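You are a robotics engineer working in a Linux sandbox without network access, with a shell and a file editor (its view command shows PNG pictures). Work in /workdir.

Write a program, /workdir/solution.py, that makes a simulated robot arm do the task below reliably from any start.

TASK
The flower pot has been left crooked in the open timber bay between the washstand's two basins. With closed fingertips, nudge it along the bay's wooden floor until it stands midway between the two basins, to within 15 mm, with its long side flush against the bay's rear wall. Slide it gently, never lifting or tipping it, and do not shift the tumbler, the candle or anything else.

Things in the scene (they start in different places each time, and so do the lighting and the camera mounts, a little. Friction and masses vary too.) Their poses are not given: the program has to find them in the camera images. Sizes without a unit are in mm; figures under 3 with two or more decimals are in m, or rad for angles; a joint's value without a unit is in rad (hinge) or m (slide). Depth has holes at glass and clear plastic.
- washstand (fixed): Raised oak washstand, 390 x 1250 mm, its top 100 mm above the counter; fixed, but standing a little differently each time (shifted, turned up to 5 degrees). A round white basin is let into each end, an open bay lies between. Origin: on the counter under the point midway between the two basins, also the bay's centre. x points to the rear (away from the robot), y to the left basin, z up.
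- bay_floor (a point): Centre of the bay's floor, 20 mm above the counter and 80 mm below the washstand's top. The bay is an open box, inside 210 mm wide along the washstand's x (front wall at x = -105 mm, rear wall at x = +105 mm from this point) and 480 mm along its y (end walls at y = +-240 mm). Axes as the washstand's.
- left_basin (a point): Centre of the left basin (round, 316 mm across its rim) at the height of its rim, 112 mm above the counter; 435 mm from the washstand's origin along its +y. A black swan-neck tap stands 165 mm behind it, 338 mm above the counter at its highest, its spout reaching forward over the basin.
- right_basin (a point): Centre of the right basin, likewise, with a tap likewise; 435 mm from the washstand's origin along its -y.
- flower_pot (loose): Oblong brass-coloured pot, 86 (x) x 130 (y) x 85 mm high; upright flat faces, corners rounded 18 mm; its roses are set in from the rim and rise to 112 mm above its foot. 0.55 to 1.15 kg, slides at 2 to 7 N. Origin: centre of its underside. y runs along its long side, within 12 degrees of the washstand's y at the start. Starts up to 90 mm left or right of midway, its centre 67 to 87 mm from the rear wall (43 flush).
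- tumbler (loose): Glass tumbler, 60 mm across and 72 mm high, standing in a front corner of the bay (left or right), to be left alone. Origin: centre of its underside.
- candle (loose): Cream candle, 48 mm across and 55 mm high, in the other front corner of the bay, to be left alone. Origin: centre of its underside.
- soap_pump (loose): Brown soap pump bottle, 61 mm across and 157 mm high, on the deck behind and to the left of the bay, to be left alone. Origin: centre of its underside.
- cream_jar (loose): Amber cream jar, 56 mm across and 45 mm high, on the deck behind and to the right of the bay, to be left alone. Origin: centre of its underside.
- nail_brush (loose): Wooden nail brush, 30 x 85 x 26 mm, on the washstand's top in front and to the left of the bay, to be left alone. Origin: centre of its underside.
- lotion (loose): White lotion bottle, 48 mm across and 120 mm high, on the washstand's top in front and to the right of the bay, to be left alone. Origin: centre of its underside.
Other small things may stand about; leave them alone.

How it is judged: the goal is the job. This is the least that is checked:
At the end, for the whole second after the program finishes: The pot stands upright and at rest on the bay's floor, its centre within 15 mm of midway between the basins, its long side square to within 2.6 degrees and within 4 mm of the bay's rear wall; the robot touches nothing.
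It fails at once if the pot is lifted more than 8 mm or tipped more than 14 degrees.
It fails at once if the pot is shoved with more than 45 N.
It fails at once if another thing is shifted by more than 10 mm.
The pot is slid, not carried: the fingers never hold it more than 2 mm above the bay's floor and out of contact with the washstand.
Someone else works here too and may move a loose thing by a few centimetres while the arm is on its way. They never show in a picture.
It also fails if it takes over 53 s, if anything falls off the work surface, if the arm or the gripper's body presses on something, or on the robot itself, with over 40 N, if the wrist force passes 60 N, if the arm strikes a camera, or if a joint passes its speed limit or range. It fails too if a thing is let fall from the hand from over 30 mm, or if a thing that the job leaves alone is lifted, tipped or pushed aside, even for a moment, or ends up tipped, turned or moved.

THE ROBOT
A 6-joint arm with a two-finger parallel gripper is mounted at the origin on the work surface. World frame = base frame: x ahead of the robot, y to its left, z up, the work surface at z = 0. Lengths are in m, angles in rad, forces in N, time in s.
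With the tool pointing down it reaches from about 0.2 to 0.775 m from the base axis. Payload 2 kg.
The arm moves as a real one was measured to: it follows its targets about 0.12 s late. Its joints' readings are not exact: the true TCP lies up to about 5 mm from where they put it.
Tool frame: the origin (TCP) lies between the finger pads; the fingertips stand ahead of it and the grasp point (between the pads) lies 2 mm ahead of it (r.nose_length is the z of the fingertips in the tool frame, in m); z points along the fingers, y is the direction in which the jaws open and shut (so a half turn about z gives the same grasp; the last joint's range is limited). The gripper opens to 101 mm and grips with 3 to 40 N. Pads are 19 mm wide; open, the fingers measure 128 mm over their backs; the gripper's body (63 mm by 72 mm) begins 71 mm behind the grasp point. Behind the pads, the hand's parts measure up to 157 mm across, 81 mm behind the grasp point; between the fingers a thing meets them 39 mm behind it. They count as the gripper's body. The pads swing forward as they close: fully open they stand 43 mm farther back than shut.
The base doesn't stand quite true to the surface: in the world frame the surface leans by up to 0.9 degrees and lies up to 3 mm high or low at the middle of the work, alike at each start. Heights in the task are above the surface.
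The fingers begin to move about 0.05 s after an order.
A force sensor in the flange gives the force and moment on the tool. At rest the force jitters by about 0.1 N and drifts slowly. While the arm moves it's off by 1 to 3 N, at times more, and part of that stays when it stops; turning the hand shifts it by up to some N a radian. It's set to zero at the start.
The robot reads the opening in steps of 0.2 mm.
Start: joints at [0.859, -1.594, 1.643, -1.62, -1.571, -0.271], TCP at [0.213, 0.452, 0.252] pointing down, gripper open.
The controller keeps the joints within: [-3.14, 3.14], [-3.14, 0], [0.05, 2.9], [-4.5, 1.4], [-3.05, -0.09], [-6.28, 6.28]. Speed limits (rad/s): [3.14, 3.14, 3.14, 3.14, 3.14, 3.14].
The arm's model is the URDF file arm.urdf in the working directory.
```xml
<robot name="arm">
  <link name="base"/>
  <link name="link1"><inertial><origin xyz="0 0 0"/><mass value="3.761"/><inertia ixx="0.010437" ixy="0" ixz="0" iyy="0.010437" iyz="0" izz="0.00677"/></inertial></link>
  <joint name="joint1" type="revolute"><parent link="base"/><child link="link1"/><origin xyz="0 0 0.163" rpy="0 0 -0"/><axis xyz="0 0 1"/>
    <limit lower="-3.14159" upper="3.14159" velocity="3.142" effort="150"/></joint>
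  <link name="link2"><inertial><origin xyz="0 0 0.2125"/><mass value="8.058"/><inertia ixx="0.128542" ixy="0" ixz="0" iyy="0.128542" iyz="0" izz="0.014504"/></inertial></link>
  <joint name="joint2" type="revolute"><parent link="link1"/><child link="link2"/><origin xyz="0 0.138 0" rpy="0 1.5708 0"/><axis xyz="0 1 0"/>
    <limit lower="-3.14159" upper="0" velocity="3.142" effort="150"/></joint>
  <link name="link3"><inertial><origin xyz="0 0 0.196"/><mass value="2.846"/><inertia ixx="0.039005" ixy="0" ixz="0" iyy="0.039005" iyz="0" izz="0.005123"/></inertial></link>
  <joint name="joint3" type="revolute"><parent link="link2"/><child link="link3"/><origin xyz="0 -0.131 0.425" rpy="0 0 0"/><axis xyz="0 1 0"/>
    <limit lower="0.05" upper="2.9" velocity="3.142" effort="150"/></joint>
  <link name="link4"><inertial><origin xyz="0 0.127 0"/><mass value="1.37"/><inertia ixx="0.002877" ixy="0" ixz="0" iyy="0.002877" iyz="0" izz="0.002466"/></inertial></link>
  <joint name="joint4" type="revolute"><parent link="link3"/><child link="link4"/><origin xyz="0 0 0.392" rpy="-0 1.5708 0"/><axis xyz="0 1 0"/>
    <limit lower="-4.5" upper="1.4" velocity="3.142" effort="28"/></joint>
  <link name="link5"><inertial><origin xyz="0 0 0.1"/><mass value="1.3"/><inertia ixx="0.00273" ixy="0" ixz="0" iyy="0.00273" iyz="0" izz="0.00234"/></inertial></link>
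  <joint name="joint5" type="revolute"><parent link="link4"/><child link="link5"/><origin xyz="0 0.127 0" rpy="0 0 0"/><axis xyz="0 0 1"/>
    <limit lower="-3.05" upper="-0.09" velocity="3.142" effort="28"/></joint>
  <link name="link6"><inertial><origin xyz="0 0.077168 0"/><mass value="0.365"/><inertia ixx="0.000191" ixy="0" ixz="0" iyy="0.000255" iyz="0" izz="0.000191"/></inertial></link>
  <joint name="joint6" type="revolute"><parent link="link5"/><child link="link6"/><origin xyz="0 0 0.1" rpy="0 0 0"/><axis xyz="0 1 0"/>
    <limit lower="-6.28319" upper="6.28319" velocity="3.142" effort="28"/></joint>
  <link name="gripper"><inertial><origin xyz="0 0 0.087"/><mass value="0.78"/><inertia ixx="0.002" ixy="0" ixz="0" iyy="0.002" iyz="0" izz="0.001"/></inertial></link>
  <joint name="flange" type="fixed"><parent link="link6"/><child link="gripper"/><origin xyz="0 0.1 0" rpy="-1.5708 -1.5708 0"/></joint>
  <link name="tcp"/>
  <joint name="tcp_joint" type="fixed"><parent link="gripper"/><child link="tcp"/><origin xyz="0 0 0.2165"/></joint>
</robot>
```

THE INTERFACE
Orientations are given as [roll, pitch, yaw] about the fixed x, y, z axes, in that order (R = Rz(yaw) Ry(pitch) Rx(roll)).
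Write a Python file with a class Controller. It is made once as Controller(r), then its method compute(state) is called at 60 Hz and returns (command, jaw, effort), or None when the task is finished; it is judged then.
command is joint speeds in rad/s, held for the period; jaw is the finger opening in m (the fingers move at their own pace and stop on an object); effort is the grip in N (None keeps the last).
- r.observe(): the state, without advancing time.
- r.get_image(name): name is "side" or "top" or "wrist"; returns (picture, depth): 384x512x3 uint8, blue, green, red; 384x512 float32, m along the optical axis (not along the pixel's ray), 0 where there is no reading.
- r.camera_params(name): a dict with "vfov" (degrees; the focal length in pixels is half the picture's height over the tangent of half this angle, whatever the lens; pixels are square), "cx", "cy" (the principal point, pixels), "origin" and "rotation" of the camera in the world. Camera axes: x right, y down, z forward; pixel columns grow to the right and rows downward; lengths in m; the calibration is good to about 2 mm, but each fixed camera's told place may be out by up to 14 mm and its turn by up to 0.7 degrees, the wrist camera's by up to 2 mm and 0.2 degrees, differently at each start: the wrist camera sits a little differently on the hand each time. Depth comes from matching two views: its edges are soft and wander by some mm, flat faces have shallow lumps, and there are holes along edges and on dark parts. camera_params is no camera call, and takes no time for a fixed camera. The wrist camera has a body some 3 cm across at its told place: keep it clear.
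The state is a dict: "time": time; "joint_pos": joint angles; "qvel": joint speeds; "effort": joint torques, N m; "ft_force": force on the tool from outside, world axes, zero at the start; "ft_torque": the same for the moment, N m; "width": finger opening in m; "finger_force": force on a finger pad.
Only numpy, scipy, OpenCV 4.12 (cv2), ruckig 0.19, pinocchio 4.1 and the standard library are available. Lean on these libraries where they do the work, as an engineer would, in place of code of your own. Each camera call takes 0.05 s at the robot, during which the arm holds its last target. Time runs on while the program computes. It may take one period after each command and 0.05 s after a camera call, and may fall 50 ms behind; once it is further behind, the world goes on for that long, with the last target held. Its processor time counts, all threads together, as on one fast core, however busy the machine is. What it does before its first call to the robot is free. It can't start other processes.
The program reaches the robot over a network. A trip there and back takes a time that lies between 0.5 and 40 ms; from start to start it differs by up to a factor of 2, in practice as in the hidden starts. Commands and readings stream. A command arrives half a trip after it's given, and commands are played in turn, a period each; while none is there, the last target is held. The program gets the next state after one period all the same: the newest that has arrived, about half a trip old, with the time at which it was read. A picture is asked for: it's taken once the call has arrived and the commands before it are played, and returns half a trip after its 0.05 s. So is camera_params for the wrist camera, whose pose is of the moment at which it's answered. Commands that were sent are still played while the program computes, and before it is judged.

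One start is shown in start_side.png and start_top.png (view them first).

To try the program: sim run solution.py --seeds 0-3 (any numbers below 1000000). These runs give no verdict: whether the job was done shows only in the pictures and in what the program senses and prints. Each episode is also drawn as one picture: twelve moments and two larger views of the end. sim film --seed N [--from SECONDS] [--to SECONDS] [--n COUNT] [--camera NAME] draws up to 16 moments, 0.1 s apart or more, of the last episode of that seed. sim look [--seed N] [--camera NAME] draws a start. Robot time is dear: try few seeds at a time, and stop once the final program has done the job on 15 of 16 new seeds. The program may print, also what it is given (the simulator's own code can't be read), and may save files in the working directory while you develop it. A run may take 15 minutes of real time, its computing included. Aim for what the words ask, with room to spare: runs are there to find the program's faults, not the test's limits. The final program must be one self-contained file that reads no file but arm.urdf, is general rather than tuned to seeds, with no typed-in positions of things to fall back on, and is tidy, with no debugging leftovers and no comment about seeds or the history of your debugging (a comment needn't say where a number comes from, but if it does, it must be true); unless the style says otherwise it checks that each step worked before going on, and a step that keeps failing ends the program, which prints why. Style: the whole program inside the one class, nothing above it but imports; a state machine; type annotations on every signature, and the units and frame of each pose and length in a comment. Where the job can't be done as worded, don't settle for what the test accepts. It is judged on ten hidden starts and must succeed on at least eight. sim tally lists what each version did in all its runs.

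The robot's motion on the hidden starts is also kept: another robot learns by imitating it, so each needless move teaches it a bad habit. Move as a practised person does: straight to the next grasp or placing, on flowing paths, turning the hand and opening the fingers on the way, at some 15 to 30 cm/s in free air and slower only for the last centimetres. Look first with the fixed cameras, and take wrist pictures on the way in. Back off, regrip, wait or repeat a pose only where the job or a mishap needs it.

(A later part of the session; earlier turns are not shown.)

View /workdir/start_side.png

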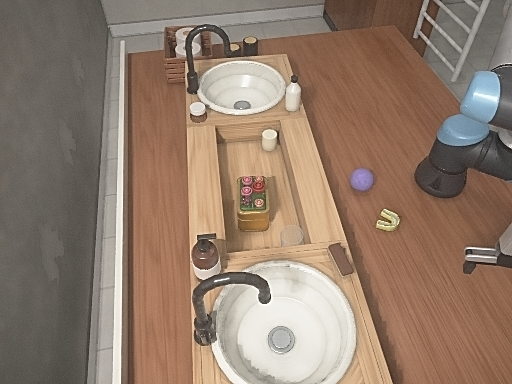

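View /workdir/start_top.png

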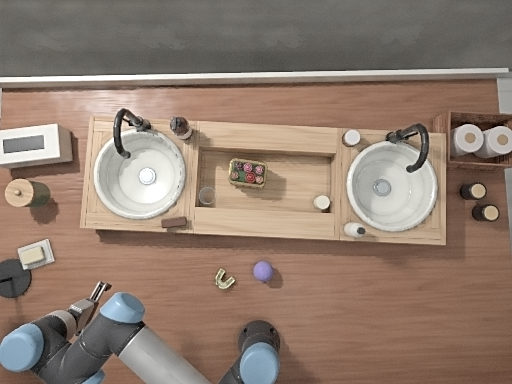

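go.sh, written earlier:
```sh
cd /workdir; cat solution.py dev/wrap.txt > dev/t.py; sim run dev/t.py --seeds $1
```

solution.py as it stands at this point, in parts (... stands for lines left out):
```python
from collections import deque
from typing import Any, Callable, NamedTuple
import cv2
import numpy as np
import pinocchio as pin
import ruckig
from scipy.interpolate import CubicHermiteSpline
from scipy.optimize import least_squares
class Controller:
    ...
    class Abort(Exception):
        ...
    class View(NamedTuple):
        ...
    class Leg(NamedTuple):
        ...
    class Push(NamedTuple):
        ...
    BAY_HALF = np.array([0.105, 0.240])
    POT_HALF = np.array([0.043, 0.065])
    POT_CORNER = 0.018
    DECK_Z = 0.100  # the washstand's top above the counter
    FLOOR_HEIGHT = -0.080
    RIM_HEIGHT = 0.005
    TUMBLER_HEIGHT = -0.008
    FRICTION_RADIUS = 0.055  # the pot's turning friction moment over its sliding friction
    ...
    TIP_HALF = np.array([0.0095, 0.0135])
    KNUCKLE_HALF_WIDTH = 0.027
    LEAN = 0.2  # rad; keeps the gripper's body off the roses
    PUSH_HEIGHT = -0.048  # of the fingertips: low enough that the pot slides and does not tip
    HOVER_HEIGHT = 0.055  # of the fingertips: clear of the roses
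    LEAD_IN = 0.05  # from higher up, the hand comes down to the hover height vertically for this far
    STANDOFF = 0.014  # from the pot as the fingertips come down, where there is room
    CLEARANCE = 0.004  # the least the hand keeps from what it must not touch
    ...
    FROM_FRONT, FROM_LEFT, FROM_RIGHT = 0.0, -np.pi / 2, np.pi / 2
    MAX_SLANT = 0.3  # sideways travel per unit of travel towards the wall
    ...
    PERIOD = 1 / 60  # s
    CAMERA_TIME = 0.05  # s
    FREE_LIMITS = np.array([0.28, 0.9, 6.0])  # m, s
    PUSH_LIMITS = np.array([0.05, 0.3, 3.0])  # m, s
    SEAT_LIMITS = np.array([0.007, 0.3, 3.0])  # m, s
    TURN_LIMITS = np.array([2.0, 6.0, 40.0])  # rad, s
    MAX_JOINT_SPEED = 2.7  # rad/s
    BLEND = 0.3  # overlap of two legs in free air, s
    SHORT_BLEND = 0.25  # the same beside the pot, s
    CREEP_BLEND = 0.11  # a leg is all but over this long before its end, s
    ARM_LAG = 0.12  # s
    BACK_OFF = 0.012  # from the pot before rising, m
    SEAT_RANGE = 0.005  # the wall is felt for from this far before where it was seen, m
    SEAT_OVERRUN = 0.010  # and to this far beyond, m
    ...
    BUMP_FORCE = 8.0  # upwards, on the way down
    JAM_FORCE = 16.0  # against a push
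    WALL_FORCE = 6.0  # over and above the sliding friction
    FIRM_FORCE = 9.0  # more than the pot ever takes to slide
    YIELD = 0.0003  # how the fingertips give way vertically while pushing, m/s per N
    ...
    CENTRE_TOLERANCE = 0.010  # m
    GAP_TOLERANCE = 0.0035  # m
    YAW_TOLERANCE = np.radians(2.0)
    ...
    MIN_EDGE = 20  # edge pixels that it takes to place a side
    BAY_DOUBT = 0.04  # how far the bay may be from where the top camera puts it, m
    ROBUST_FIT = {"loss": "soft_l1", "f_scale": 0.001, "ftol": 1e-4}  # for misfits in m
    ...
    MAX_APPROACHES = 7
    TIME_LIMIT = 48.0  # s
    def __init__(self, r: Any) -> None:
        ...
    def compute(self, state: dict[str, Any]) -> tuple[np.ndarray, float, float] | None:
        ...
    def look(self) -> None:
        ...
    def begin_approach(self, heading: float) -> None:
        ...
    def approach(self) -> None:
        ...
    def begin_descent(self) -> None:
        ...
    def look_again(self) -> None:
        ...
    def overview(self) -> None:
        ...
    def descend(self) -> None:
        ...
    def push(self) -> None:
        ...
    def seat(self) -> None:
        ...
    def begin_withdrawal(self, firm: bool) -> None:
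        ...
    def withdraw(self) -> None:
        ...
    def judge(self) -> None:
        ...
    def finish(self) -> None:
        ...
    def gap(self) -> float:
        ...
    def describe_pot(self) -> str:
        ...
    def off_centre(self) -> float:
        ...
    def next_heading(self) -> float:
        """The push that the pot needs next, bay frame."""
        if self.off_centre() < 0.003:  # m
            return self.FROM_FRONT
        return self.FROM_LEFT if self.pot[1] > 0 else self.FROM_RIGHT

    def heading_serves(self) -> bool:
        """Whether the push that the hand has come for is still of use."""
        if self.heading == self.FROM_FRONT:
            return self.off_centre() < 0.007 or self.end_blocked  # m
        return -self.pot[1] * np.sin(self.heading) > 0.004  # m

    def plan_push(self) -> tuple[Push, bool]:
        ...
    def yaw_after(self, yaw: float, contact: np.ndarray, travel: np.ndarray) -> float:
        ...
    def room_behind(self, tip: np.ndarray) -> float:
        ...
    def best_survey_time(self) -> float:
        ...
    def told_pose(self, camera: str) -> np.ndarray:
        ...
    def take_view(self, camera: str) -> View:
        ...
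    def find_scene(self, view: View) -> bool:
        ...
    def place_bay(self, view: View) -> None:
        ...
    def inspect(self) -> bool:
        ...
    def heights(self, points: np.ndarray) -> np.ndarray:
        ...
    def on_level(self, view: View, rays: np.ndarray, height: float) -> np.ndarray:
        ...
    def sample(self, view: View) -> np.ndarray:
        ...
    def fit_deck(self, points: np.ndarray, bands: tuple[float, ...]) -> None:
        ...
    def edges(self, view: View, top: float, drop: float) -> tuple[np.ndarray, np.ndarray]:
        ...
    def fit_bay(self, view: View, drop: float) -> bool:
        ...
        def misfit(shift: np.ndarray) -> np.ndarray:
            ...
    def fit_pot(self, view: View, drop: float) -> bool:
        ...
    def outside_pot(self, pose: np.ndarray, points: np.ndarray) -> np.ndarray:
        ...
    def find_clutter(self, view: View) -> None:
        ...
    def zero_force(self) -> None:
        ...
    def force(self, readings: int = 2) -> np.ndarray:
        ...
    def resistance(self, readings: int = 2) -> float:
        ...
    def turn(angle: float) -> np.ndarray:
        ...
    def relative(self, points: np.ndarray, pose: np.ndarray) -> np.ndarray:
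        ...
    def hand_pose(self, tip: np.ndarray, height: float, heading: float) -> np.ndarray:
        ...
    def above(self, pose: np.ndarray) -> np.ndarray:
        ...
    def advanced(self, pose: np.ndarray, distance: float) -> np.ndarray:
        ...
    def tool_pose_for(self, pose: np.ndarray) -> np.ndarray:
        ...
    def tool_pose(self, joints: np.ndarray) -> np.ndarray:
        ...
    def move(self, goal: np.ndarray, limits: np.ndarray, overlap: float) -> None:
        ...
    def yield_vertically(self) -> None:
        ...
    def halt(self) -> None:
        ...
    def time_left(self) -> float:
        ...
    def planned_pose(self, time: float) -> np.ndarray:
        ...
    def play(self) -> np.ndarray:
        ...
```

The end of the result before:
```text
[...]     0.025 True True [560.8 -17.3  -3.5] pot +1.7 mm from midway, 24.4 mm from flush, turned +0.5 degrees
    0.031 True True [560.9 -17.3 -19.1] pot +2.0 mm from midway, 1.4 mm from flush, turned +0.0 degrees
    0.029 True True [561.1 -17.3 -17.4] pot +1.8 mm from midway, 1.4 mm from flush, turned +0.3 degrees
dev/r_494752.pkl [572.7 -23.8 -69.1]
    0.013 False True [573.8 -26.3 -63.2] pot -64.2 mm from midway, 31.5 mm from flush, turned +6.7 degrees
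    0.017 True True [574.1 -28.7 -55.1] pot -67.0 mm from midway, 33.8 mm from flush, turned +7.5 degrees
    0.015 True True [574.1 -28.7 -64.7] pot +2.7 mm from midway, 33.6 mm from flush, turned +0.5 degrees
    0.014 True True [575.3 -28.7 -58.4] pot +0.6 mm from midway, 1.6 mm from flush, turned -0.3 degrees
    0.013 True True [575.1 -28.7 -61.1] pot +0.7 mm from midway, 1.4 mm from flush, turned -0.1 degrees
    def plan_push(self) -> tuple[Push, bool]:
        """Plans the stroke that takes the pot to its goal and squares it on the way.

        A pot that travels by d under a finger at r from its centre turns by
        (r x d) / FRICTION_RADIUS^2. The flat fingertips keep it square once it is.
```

```bash
cd /workdir; sed -i "s/s.r.get_image('side')/s.r.get_image('top')/" dev/wrap.txt
inj(){ cat solution.py dev/wrap.txt > dev/t.py; printf "\nB2=Controller\nclass Controller(B2):\n$2\n" >> dev/t.py; sim run dev/t.py --seeds $1 | cut -c1-170; }
bash dev/go.sh 3 | cut -c1-170
echo MOVED; inj 11-12 "    def find_scene(s,v):\n        o=super().find_scene(v); s.pot+=[-0.025,-np.sign(s.pot[1])*0.035,0]; return o"
echo BLOCKED; inj 13 "    def plan_push(s):\n        p,k=super().plan_push(); return p,k and (s.end_blocked or s.heading==0)"
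echo BLIND; inj 14 "    def inspect(s):\n        o=super().inspect(); s.n=getattr(s,'n',0)+1; return o and s.n>1"
```

```text
seed 3: ran (8.25 s)
  peaks (forces smoothed over 0.04 s; joint_speed as a share of its limit): {'wrist_N': 17.56, 'joint_speed': 0.24}
  printed:
    0.00 top True bay [545.1 -32.9] 1.08 z 105.1 end False | pot -11.8 mm from midway, 40.7 mm from flush, turned -10.0 degrees cl 0
    2.19 survey bay [545.4 -24.9] 1.10 z 103.8 end True | pot -11.8 mm from midway, 40.7 mm from flush, turned -10.0 degrees cl 0
    2.74 inspect True bay [545.7 -24.9] 1.06 z 103.1 end True | pot -11.0 mm from midway, 42.5 mm from flush, turned -7.4 degrees cl 647
    5.72 end of push hd 0.0 firm True F [-9.5 -1.4  6.1] past end 1.3 in seat
    6.61 inspect True bay [545.5 -24.9] 0.94 z 103.6 end True | pot -0.0 mm from midway, 1.2 mm from flush, turned +0.1 degrees cl 808
    Done: pot -0.0 mm from midway, 1.2 mm from flush, turned +0.1 degrees.
    6.85 inspect True bay [545.5 -24.9] 1.02 z 103.6 end True | pot -0.3 mm from midway, 1.2 mm from flush, turned -0.1 degrees cl 784
    file 483744
seed 3 drawn, picture: /workdir/pics/film_17_3.png
1 run
MOVED
seed 11: ran (13.05 s)
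  peaks (forces smoothed over 0.04 s; joint_speed as a share of its limit): {'wrist_N': 16.74, 'joint_speed': 0.78}
  printed:
    0.00 top True bay [5.296e+02 1.000e-01] -4.68 z 105.9 end False | pot +76.3 mm from midway, 37.4 mm from flush, turned -9.7 degrees cl 0
    1.59 survey bay [547.5   1.2] -4.59 z 102.9 end True | pot +41.3 mm from midway, 62.4 mm from flush, turned -9.7 degrees cl 0
    2.34 inspect True bay [ 5.485e+02 -2.000e-01] -4.67 z 102.6 end True | pot +78.7 mm from midway, 42.1 mm from flush, turned -8.1 degrees cl 103
    5.66 end of push hd -1.6 firm False F [-0.2  2.1  0.3] past end 0.0 in push
    7.38 inspect True bay [545.8  -3.4] -4.44 z 102.8 end True | pot +4.1 mm from midway, 40.3 mm from flush, turned -0.0 degrees cl 449
    10.54 end of push hd 0.0 firm True F [-9.5  1.   4.7] past end 2.7 in seat
    11.43 inspect True bay [545.5  -3.4] -4.86 z 103.7 end True | pot -0.1 mm from midway, 1.5 mm from flush, turned -0.3 degrees cl 619
    Done: pot -0.1 mm from midway, 1.5 mm from flush, turned -0.3 degrees.
    11.65 inspect True bay [545.7  -3.4] -4.78 z 102.8 end True | pot -0.4 mm from midway, 1.5 mm from flush, turned +0.1 degrees cl 643
    file 459961
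seed 12: ran (13.07 s)
  peaks (forces smoothed over 0.04 s; joint_speed as a share of its limit): {'wrist_N': 16.98, 'joint_speed': 0.76}
  printed:
    0.00 top True bay [549.2  48.8] -3.96 z 101.0 end False | pot -48.2 mm from midway, 33.3 mm from flush, turned -6.0 degrees cl 0
    1.88 survey bay [551.6  39.6] -3.18 z 103.7 end True | pot -13.2 mm from midway, 58.3 mm from flush, turned -6.0 degrees cl 0
    2.46 inspect True bay [552.   39.6] -3.13 z 103.0 end True | pot -48.4 mm from midway, 37.2 mm from flush, turned -8.1 degrees cl 670
    3.54 inspect True bay [550.6  39.6] -3.40 z 102.7 end True | pot -50.2 mm from midway, 37.3 mm from flush, turned -8.3 degrees cl 194
    5.94 end of push hd 1.6 firm False F [ 0.8 -1.6  0.6] past end 0.0 in push
    7.66 inspect True bay [551.5  39.6] -3.31 z 103.2 end True | pot +1.6 mm from midway, 35.8 mm from flush, turned -1.5 degrees cl 806
    10.56 end of push hd 0.0 firm True F [-9.9 -0.4  6.1] past end 1.4 in seat
    11.44 inspect True bay [552.1  39.6] -3.25 z 103.4 end True | pot -0.1 mm from midway, 1.7 mm from flush, turned +0.8 degrees cl 597
    Done: pot -0.1 mm from midway, 1.7 mm from flush, turned +0.8 degrees.
    11.67 inspect True bay [551.9  39.6] -3.21 z 103.4 end True | pot -0.1 mm from midway, 1.1 mm from flush, turned +0.0 degrees cl 629
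    file 472504
seed 11 drawn, picture: /workdir/pics/film_19_11.png
seed 12 drawn, picture: /workdir/pics/film_19_12.png
2 run
BLOCKED
seed 13: ran (17.83 s)
  peaks (forces smoothed over 0.04 s; joint_speed as a share of its limit): {'wrist_N': 16.68, 'joint_speed': 0.76}
  printed:
    0.00 top True bay [581.8  41. ] -1.97 z 104.3 end False | pot +82.6 mm from midway, 39.3 mm from flush, turned -12.9 degrees cl 0
    1.69 survey bay [574.6  31.9] -2.10 z 104.2 end True | pot +82.6 mm from midway, 39.3 mm from flush, turned -12.9 degrees cl 0
    2.38 inspect True bay [574.2  30.7] -2.42 z 102.4 end True | pot +82.2 mm from midway, 43.9 mm from flush, turned -11.3 degrees cl 245
    3.45 inspect True bay [574.1  29.9] -1.87 z 103.9 end True | pot +81.2 mm from midway, 42.8 mm from flush, turned -11.4 degrees cl 255
    6.52 end of push hd 0.0 firm True F [-10.2   0.4   5.5] past end 1.3 in seat
    7.40 inspect True bay [573.2  28.6] -2.26 z 103.7 end True | pot +70.7 mm from midway, 1.4 mm from flush, turned -0.1 degrees cl 351
    8.48 inspect True bay [576.3  28.6] -1.69 z 103.6 end True | pot +72.0 mm from midway, 4.0 mm from flush, turned -0.9 degrees cl 154
    11.28 end of push hd -1.6 firm False F [0.3 2.4 0.3] past end -0.0 in push
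    12.99 inspect True bay [573.1  27.9] -2.26 z 103.5 end True | pot +1.4 mm from midway, 1.7 mm from flush, turned +0.0 degrees cl 404
    15.31 end of push hd 0.0 firm True F [-9.2  1.   6.6] past end 1.1 in seat
    16.19 inspect True bay [573.2  27.9] -2.29 z 103.5 end True | pot +0.9 mm from midway, 1.7 mm from flush, turned +0.3 degrees cl 544
    Done: pot +0.9 mm from midway, 1.7 mm from flush, turned +0.3 degrees.
    16.43 inspect True bay [573.   27.9] -2.36 z 103.5 end True | pot +1.2 mm from midway, 1.2 mm from flush, turned +0.2 degrees cl 552
    file 491524
seed 13 drawn, picture: /workdir/pics/film_20_13.png
1 run
BLIND
seed 14: ran (10.01 s)
  peaks (forces smoothed over 0.04 s; joint_speed as a share of its limit): {'wrist_N': 16.87, 'joint_speed': 0.23}
  printed:
    0.00 top True bay [ 5.674e+02 -3.000e-01] 4.25 z 107.8 end False | pot +8.7 mm from midway, 28.5 mm from flush, turned +4.9 degrees cl 0
    2.19 survey bay [571.8 -14.5] 3.96 z 103.5 end True | pot +8.7 mm from midway, 28.5 mm from flush, turned +4.9 degrees cl 0
    2.59 inspect True bay [570.3 -15.3] 3.95 z 103.0 end True | pot +10.7 mm from midway, 30.5 mm from flush, turned +4.7 degrees cl 521
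    3.64 inspect True bay [570.2 -12.7] 3.90 z 103.1 end True | pot +8.8 mm from midway, 31.0 mm from flush, turned +5.3 degrees cl 306
    4.62 inspect True bay [571.3 -15.4] 4.07 z 101.4 end True | pot +10.5 mm from midway, 31.1 mm from flush, turned +4.8 degrees cl 560
    7.50 end of push hd 0.0 firm True F [-10.2   1.1   5.7] past end 2.1 in seat
    8.38 inspect True bay [571.3 -15.4] 3.93 z 103.0 end True | pot +1.8 mm from midway, 1.7 mm from flush, turned +0.0 degrees cl 569
    Done: pot +1.8 mm from midway, 1.7 mm from flush, turned +0.0 degrees.
    8.60 inspect True bay [571.2 -15.4] 3.83 z 103.1 end True | pot +1.9 mm from midway, 1.3 mm from flush, turned +0.3 degrees cl 599
    file 487201
seed 14 drawn, picture: /workdir/pics/film_21_14.png
1 run
```

```bash
cd /workdir; sed -i 's/self.off_centre() < 0.003:/self.off_centre() < 0.004:/; s/np.sin(self.heading) > 0.004/np.sin(self.heading) > 0.003/' solution.py; awk 'length>104{print FNR": "length}' solution.py; sed -n 1,400p solution.py
```

```text
679: 108
from collections import deque
from typing import Any, Callable, NamedTuple

import cv2
import numpy as np
import pinocchio as pin
import ruckig
from scipy.interpolate import CubicHermiteSpline
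from scipy.optimize import least_squares


class Controller:
    """Nudges the flower pot to the middle of the bay's rear wall with closed fingertips.

    A push on one end centres the pot (left out if it is nearly centred); a push on its
    front squares it and seats it on the wall, by feel. A wrist picture plans each push
    and checks the one before.

    States: look -> approach -> descend -> push [-> seat] -> withdraw -> approach ... -> finish

    Units are m, rad, s and N throughout. Frames:
      world  the robot's base frame.
      bay    origin at the bay's centre, x to the rear wall, y to the left basin.
      push   the bay frame turned by a push's heading, so that x is the way of the push.
    A planar pose is [x, y, yaw]. A hand pose is [x, y, z, heading, lean] in the world: the
    point between the fingertips, the way the camera's side of the hand faces, and how far
    the hand leans back from that way. A height is measured up from the washstand's top.
    """

    class Abort(Exception):
        """The job cannot go on; the message says why."""

    class View(NamedTuple):
        """A depth picture placed in the world."""
        origin: np.ndarray  # camera position, world, m
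        rays: np.ndarray  # per pixel: world displacement for 1 m of depth
        points: np.ndarray  # per pixel: world position, m
        valid: np.ndarray  # per pixel: whether there is a reading

    class Leg(NamedTuple):
        """A straight move from rest to rest. Legs that overlap in time add up to a curve."""
        start: float  # on the motion clock, s
        step: np.ndarray  # change of the hand pose
        progress: ruckig.Trajectory  # runs from 0 to 1

    class Push(NamedTuple):
        """A straight stroke of the fingertips."""
        entry: np.ndarray  # hand pose just off the pot
        end: np.ndarray  # hand pose with the pot at its goal

    # The scene: half sizes along the thing's own x and y, radii and heights, m.
    BAY_HALF = np.array([0.105, 0.240])
    POT_HALF = np.array([0.043, 0.065])
    POT_CORNER = 0.018
    DECK_Z = 0.100  # the washstand's top above the counter
    FLOOR_HEIGHT = -0.080
    RIM_HEIGHT = 0.005
    TUMBLER_HEIGHT = -0.008
    FRICTION_RADIUS = 0.055  # the pot's turning friction moment over its sliding friction

    # The closed hand, m: half sizes along and across the push.
    TIP_HALF = np.array([0.0095, 0.0135])
    KNUCKLE_HALF_WIDTH = 0.027
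    LEAN = 0.2  # rad; keeps the gripper's body off the roses
    PUSH_HEIGHT = -0.048  # of the fingertips: low enough that the pot slides and does not tip
    HOVER_HEIGHT = 0.055  # of the fingertips: clear of the roses
    LEAD_IN = 0.05  # from higher up, the hand comes down to the hover height vertically for this far
    STANDOFF = 0.014  # from the pot as the fingertips come down, where there is room
    CLEARANCE = 0.004  # the least the hand keeps from what it must not touch

    # Headings of the pushes, bay frame, rad.
    FROM_FRONT, FROM_LEFT, FROM_RIGHT = 0.0, -np.pi / 2, np.pi / 2
    MAX_SLANT = 0.3  # sideways travel per unit of travel towards the wall

    # Motion. Limits are [speed, acceleration, jerk].
    PERIOD = 1 / 60  # s
    CAMERA_TIME = 0.05  # s
    FREE_LIMITS = np.array([0.28, 0.9, 6.0])  # m, s
    PUSH_LIMITS = np.array([0.05, 0.3, 3.0])  # m, s
    SEAT_LIMITS = np.array([0.007, 0.3, 3.0])  # m, s
    TURN_LIMITS = np.array([2.0, 6.0, 40.0])  # rad, s
    MAX_JOINT_SPEED = 2.7  # rad/s
    BLEND = 0.3  # overlap of two legs in free air, s
    SHORT_BLEND = 0.25  # the same beside the pot, s
    CREEP_BLEND = 0.11  # a leg is all but over this long before its end, s
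    ARM_LAG = 0.12  # s
    BACK_OFF = 0.012  # from the pot before rising, m
    SEAT_RANGE = 0.005  # the wall is felt for from this far before where it was seen, m
    SEAT_OVERRUN = 0.010  # and to this far beyond, m

    # Forces, N.
    BUMP_FORCE = 8.0  # upwards, on the way down
    JAM_FORCE = 16.0  # against a push
    WALL_FORCE = 6.0  # over and above the sliding friction
    FIRM_FORCE = 9.0  # more than the pot ever takes to slide
    YIELD = 0.0003  # how the fingertips give way vertically while pushing, m/s per N

    # What counts as done, as measured by the wrist camera.
    CENTRE_TOLERANCE = 0.010  # m
    GAP_TOLERANCE = 0.0035  # m
    YAW_TOLERANCE = np.radians(2.0)

    # Perception.
    MIN_EDGE = 20  # edge pixels that it takes to place a side
    BAY_DOUBT = 0.04  # how far the bay may be from where the top camera puts it, m
    ROBUST_FIT = {"loss": "soft_l1", "f_scale": 0.001, "ftol": 1e-4}  # for misfits in m

    # When to give up.
    MAX_APPROACHES = 7
    TIME_LIMIT = 48.0  # s

    def __init__(self, r: Any) -> None:
        cv2.setNumThreads(1)
        self.r = r
        self.model = pin.buildModelFromUrdf("arm.urdf")
        self.data = self.model.createData()
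        self.tcp = self.model.getFrameId("tcp")
        self.state: Callable[[], None] | None = self.look
        self.sensed: dict[str, Any] = {}
        self.forces: deque[np.ndarray] = deque(maxlen=12)  # the latest readings, world
        self.force_zero = np.zeros(3)  # world
        self.mount = np.eye(4)  # wrist camera pose, tool frame
        self.lenses: dict[str, np.ndarray] = {}  # per pixel rays at 1 m depth, camera frame

        self.joints = np.zeros(6)  # commanded angles
        self.clock = 0.0  # motion played so far, s
        self.anchor = np.zeros(5)  # hand pose to which the running legs add
        self.legs: list[Controller.Leg] = []

        self.deck = np.array([0.0, 0.0, self.DECK_Z])  # top's plane, world: z = deck . [x, y, 1]
        self.bay = np.zeros(3)  # planar pose, world
        self.pot = np.zeros(3)  # planar pose, bay frame
        self.clutter = np.empty((0, 2))  # xy of the other things in the bay, bay frame
        self.end_wall_seen = False  # by the wrist camera
        self.survey_time = np.inf  # when to picture an end wall, motion clock

        self.heading = self.FROM_FRONT
        self.stroke = self.Push(np.zeros(5), np.zeros(5))
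        self.end_blocked = False  # the hand once found no room at an end of the pot
        self.sliding_force = 0.0  # N
        self.seated = False  # the last push ended firmly against something
        self.approaches = 0

    def compute(self, state: dict[str, Any]) -> tuple[np.ndarray, float, float] | None:
        """Runs the current state, then plays one period of motion with the fingers shut."""
        self.sensed = state
        self.forces.append(np.array(state["ft_force"]))
        try:
            if state["time"] > self.TIME_LIMIT:
                raise self.Abort("out of time")
            self.state()
            return None if self.state is None else (self.play(), 0.0, 20.0)
        except self.Abort as reason:
            print(f"Stopped: {reason}.")
            return None

    # ---------------------------------------------------------------- states

    def look(self) -> None:
        """Finds the bay and the pot with the top camera and sets off."""
        self.joints = np.array(self.sensed["joint_pos"])
        tool = self.tool_pose(self.joints)
        tip = tool[:3, 3] + self.r.nose_length * tool[:3, 2]
        self.anchor = np.r_[tip, np.arctan2(tool[1, 0], tool[0, 0]), 0.0]
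        self.mount = np.linalg.inv(tool) @ self.told_pose("wrist")
        for _ in range(3):
            if self.find_scene(self.take_view("top")):
                self.begin_approach(self.next_heading())
                return
        raise self.Abort("the top camera does not show the bay with the pot in it")

    def begin_approach(self, heading: float) -> None:
        """Heads for the point above the start of a push (heading: bay frame)."""
        self.approaches += 1
        if self.approaches > self.MAX_APPROACHES:
            raise self.Abort(f"the pot is still not in place after {self.MAX_APPROACHES} "
                             f"approaches: {self.describe_pot()}")
        self.heading = heading
        hover = self.above(self.plan_push()[0].entry)
        higher = hover.copy()
        higher[2] += np.clip(self.planned_pose(np.inf)[2] - hover[2], 0.0, self.LEAD_IN)
        self.move(higher, self.FREE_LIMITS, self.BLEND)
        self.move(hover, self.FREE_LIMITS, self.BLEND)
        if not self.end_wall_seen:
            self.survey_time = self.best_survey_time()
        self.state = self.approach

    def approach(self) -> None:
        """Travels above the bay; on arriving, looks at the pot again and plans the push."""
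        if self.clock >= self.survey_time:
            self.survey_time = np.inf
            self.place_bay(self.take_view("wrist"))
            self.move(self.above(self.plan_push()[0].entry), self.FREE_LIMITS, np.inf)
        if self.time_left() > self.SHORT_BLEND:
            return
        if not self.inspect() or not self.end_wall_seen:
            self.look_again()
        elif not self.heading_serves():
            self.begin_approach(self.next_heading())
        else:
            self.begin_descent()

    def begin_descent(self) -> None:
        """Comes down for the push if the hand has room; a blocked end waits for the front push."""
        if self.sensed["width"] > 0.003:  # m
            raise self.Abort("the fingers did not close")
        self.stroke, has_room = self.plan_push()
        if has_room:
            self.move(self.above(self.stroke.entry), self.FREE_LIMITS, np.inf)
            self.move(self.stroke.entry, self.FREE_LIMITS, self.SHORT_BLEND)
            self.zero_force()
            self.state = self.descend
        elif self.heading != self.FROM_FRONT and not self.end_blocked:
            self.end_blocked = True
            self.begin_approach(self.FROM_FRONT)
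        else:
            raise self.Abort(f"no room for the fingers beside the pot: {self.describe_pot()}")

    def look_again(self) -> None:
        """Rises for a wider view, after a picture that did not show enough."""
        overview = self.hand_pose(np.array([-0.04, 0.0]), 0.2, self.FROM_FRONT)  # bay frame, m
        self.move(overview, self.FREE_LIMITS, self.BLEND)
        self.state = self.overview

    def overview(self) -> None:
        """Finds the pot and the bay's ends from high above."""
        if self.time_left() > 0:
            return
        if not self.inspect() or not self.end_wall_seen:
            raise self.Abort("the wrist camera does not show the bay with the pot in it")
        self.judge()

    def descend(self) -> None:
        """Lowers the fingertips beside the pot, giving way if they land on something."""
        if self.force()[2] > self.BUMP_FORCE:
            print("The fingers met something on the way down.")
            self.halt()
            self.seated = False
            self.move(self.above(self.anchor), self.FREE_LIMITS, 0.0)
            self.state = self.withdraw
        elif self.time_left() < self.CREEP_BLEND:
            self.zero_force()
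            end = self.stroke.end
            if self.heading == self.FROM_FRONT:
                end = self.advanced(end, -self.SEAT_RANGE)
            self.move(end, self.PUSH_LIMITS, np.inf)
            self.state = self.push

    def push(self) -> None:
        """Slides the pot, stopping early if it resists."""
        self.yield_vertically()
        if self.resistance() > self.JAM_FORCE:
            self.begin_withdrawal(firm=True)
        elif self.heading == self.FROM_FRONT and self.time_left() < self.CREEP_BLEND:
            self.sliding_force = self.resistance(len(self.forces))
            creep = self.advanced(self.planned_pose(np.inf), self.SEAT_RANGE + self.SEAT_OVERRUN)
            self.move(creep, self.SEAT_LIMITS, np.inf)
            self.state = self.seat
        elif self.time_left() == 0:
            self.begin_withdrawal(firm=False)

    def seat(self) -> None:
        """Creeps on until the rear wall is felt through the pot."""
        self.yield_vertically()
        firm = self.resistance() > max(self.sliding_force + self.WALL_FORCE, self.FIRM_FORCE)
        if firm or self.time_left() == 0:
            self.begin_withdrawal(firm)

    def begin_withdrawal(self, firm: bool) -> None:
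        """Eases off the pot and rises out of the bay."""
        self.halt()
        self.seated = firm and self.heading == self.FROM_FRONT
        off = self.advanced(self.anchor, -self.BACK_OFF)
        self.move(off, self.FREE_LIMITS, 0.0)
        self.move(self.above(off), self.FREE_LIMITS, self.SHORT_BLEND)
        if self.heading != self.FROM_FRONT and not firm:
            self.pot[1:] = 0.0  # as planned; the next approach measures it
            self.begin_approach(self.FROM_FRONT)
        else:
            self.state = self.withdraw

    def withdraw(self) -> None:
        """Looks at the result near the top of the way out."""
        if self.time_left() > self.CREEP_BLEND:
            return
        if self.inspect():
            self.judge()
        else:
            self.look_again()

    def judge(self) -> None:
        """Finishes if the pot is in place, or else goes for another push."""
        if (self.seated and abs(self.pot[1]) < self.CENTRE_TOLERANCE
                and abs(self.pot[2]) < self.YAW_TOLERANCE and self.gap() < self.GAP_TOLERANCE):
            self.state = self.finish
        else:
            self.begin_approach(self.next_heading())

    def finish(self) -> None:
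        """Lets the arm come to rest."""
        if self.time_left() == 0 and np.abs(self.sensed["qvel"]).max() < 0.03:  # rad/s
            print(f"Done: {self.describe_pot()}.")
            self.state = None

    # -------------------------------------------------------------- planning

    def gap(self) -> float:
        """How far the pot's centre is from standing flush, along the bay's x, m."""
        return self.BAY_HALF[0] - self.POT_HALF[0] - self.pot[0]

    def describe_pot(self) -> str:
        return (f"pot {self.pot[1] * 1000:+.1f} mm from midway, {self.gap() * 1000:.1f} mm from "
                f"flush, turned {np.degrees(self.pot[2]):+.1f} degrees")

    def off_centre(self) -> float:
        """How far from midway a push from the front alone would leave the pot, m."""
        return abs(self.pot[1]) - self.MAX_SLANT * max(self.gap(), 0.0)

    def next_heading(self) -> float:
        """The push that the pot needs next, bay frame."""
        if self.off_centre() < 0.004:  # m
            return self.FROM_FRONT
        return self.FROM_LEFT if self.pot[1] > 0 else self.FROM_RIGHT

    def heading_serves(self) -> bool:
        """Whether the push that the hand has come for is still of use."""
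        if self.heading == self.FROM_FRONT:
            return self.off_centre() < 0.007 or self.end_blocked  # m
        return -self.pot[1] * np.sin(self.heading) > 0.003  # m

    def plan_push(self) -> tuple[Push, bool]:
        """Plans the stroke that takes the pot to its goal and squares it on the way.

        A pot that travels by d under a finger at r from its centre turns by
        (r x d) / FRICTION_RADIUS^2. The flat fingertips keep it square once it is.
        Also returns whether the hand has room there. Vectors here are in the push frame.
        """
        to_bay = self.turn(self.heading)
        if self.heading == self.FROM_FRONT:
            depth, width = self.POT_HALF
            reach = max(self.gap(), 0.001)
            travel = np.array([reach, np.clip(-self.pot[1], -self.MAX_SLANT * reach,
                                              self.MAX_SLANT * reach)])
        else:
            width, depth = self.POT_HALF
            travel = np.array([max(abs(self.pot[1]), 0.001), 0.0])
        centre, yaw = self.pot[:2] @ to_bay, self.pot[2]

        # Where on the face the middle of the fingertips should be; their corner touches first.
        corner = np.array([self.TIP_HALF[0], np.copysign(self.TIP_HALF[1], yaw)])
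        in_line = -depth * travel[1] / travel[0]
        lever = yaw * (self.FRICTION_RADIUS ** 2 / travel[0] + depth / 2)
        best = in_line + np.copysign(max(abs(lever) - self.TIP_HALF[1], 0.0), yaw)
        flat = width - self.POT_CORNER - self.TIP_HALF[1]
        best = np.clip(best, -flat, flat)

        options = []
        for offset in sorted([best, *np.linspace(-flat, flat, 13)], key=lambda s: abs(s - best)):
            contact = np.array([-depth, offset + corner[1]])
            end_yaw = self.yaw_after(yaw, contact, travel)
            touch = centre + self.turn(yaw) @ contact - corner
            end = centre + travel + self.turn(end_yaw) @ contact - corner
            room = self.room_behind(touch)
            standoff = np.clip(room / 2, self.CLEARANCE, self.STANDOFF)
            entry = touch - standoff * (end - touch) / np.linalg.norm(end - touch)
            options.append((entry, end, room))
            if room > 2 * self.STANDOFF:
                break
        entry, end, room = max(options, key=lambda o: min(o[2], 3 * self.CLEARANCE))
        poses = [self.hand_pose(to_bay @ p, self.PUSH_HEIGHT, self.heading) for p in (entry, end)]
        return self.Push(*poses), room > 2 * self.CLEARANCE

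    def yaw_after(self, yaw: float, contact: np.ndarray, travel: np.ndarray) -> float:
        """The pot's yaw after it travels (push frame) under a contact point (turned with it)."""
        if self.heading == self.FROM_FRONT:
            return 0.0
        lever = self.turn(yaw / 2) @ contact
        turned = (lever[0] * travel[1] - lever[1] * travel[0]) / self.FRICTION_RADIUS ** 2
        return float(np.clip(yaw + turned, min(yaw, 0.0), max(yaw, 0.0)))

    def room_behind(self, tip: np.ndarray) -> float:
        """Free length behind the leaning hand with its fingertips at tip (push frame), m."""
        to_bay = self.turn(self.heading)
        half = np.abs(self.BAY_HALF @ to_bay)
        if abs(tip[1]) + self.KNUCKLE_HALF_WIDTH + self.CLEARANCE > half[1]:
            return 0.0
        things = self.clutter @ to_bay - tip
        in_lane = np.abs(things[:, 1]) < self.KNUCKLE_HALF_WIDTH + self.CLEARANCE
        behind = -things[in_lane & (things[:, 0] < self.TIP_HALF[0]), 0]
        back = self.TIP_HALF[0] - self.PUSH_HEIGHT * np.tan(self.LEAN)
        return behind.min(initial=tip[0] + half[0]) - back

    def best_survey_time(self) -> float:
        """The moment of the planned motion at which the wrist camera sees most of an end wall."""
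        across = np.linspace(-self.BAY_HALF[0], self.BAY_HALF[0], 15)
        walls = np.array([self.hand_pose(np.array([x, side * self.BAY_HALF[1]]), 0.0, 0.0)[:3]
                          for x in across for side in (-1, 1)])
        times = self.clock + np.arange(0.0, self.time_left(), 0.1)
        scores = []
        for time in times:
```

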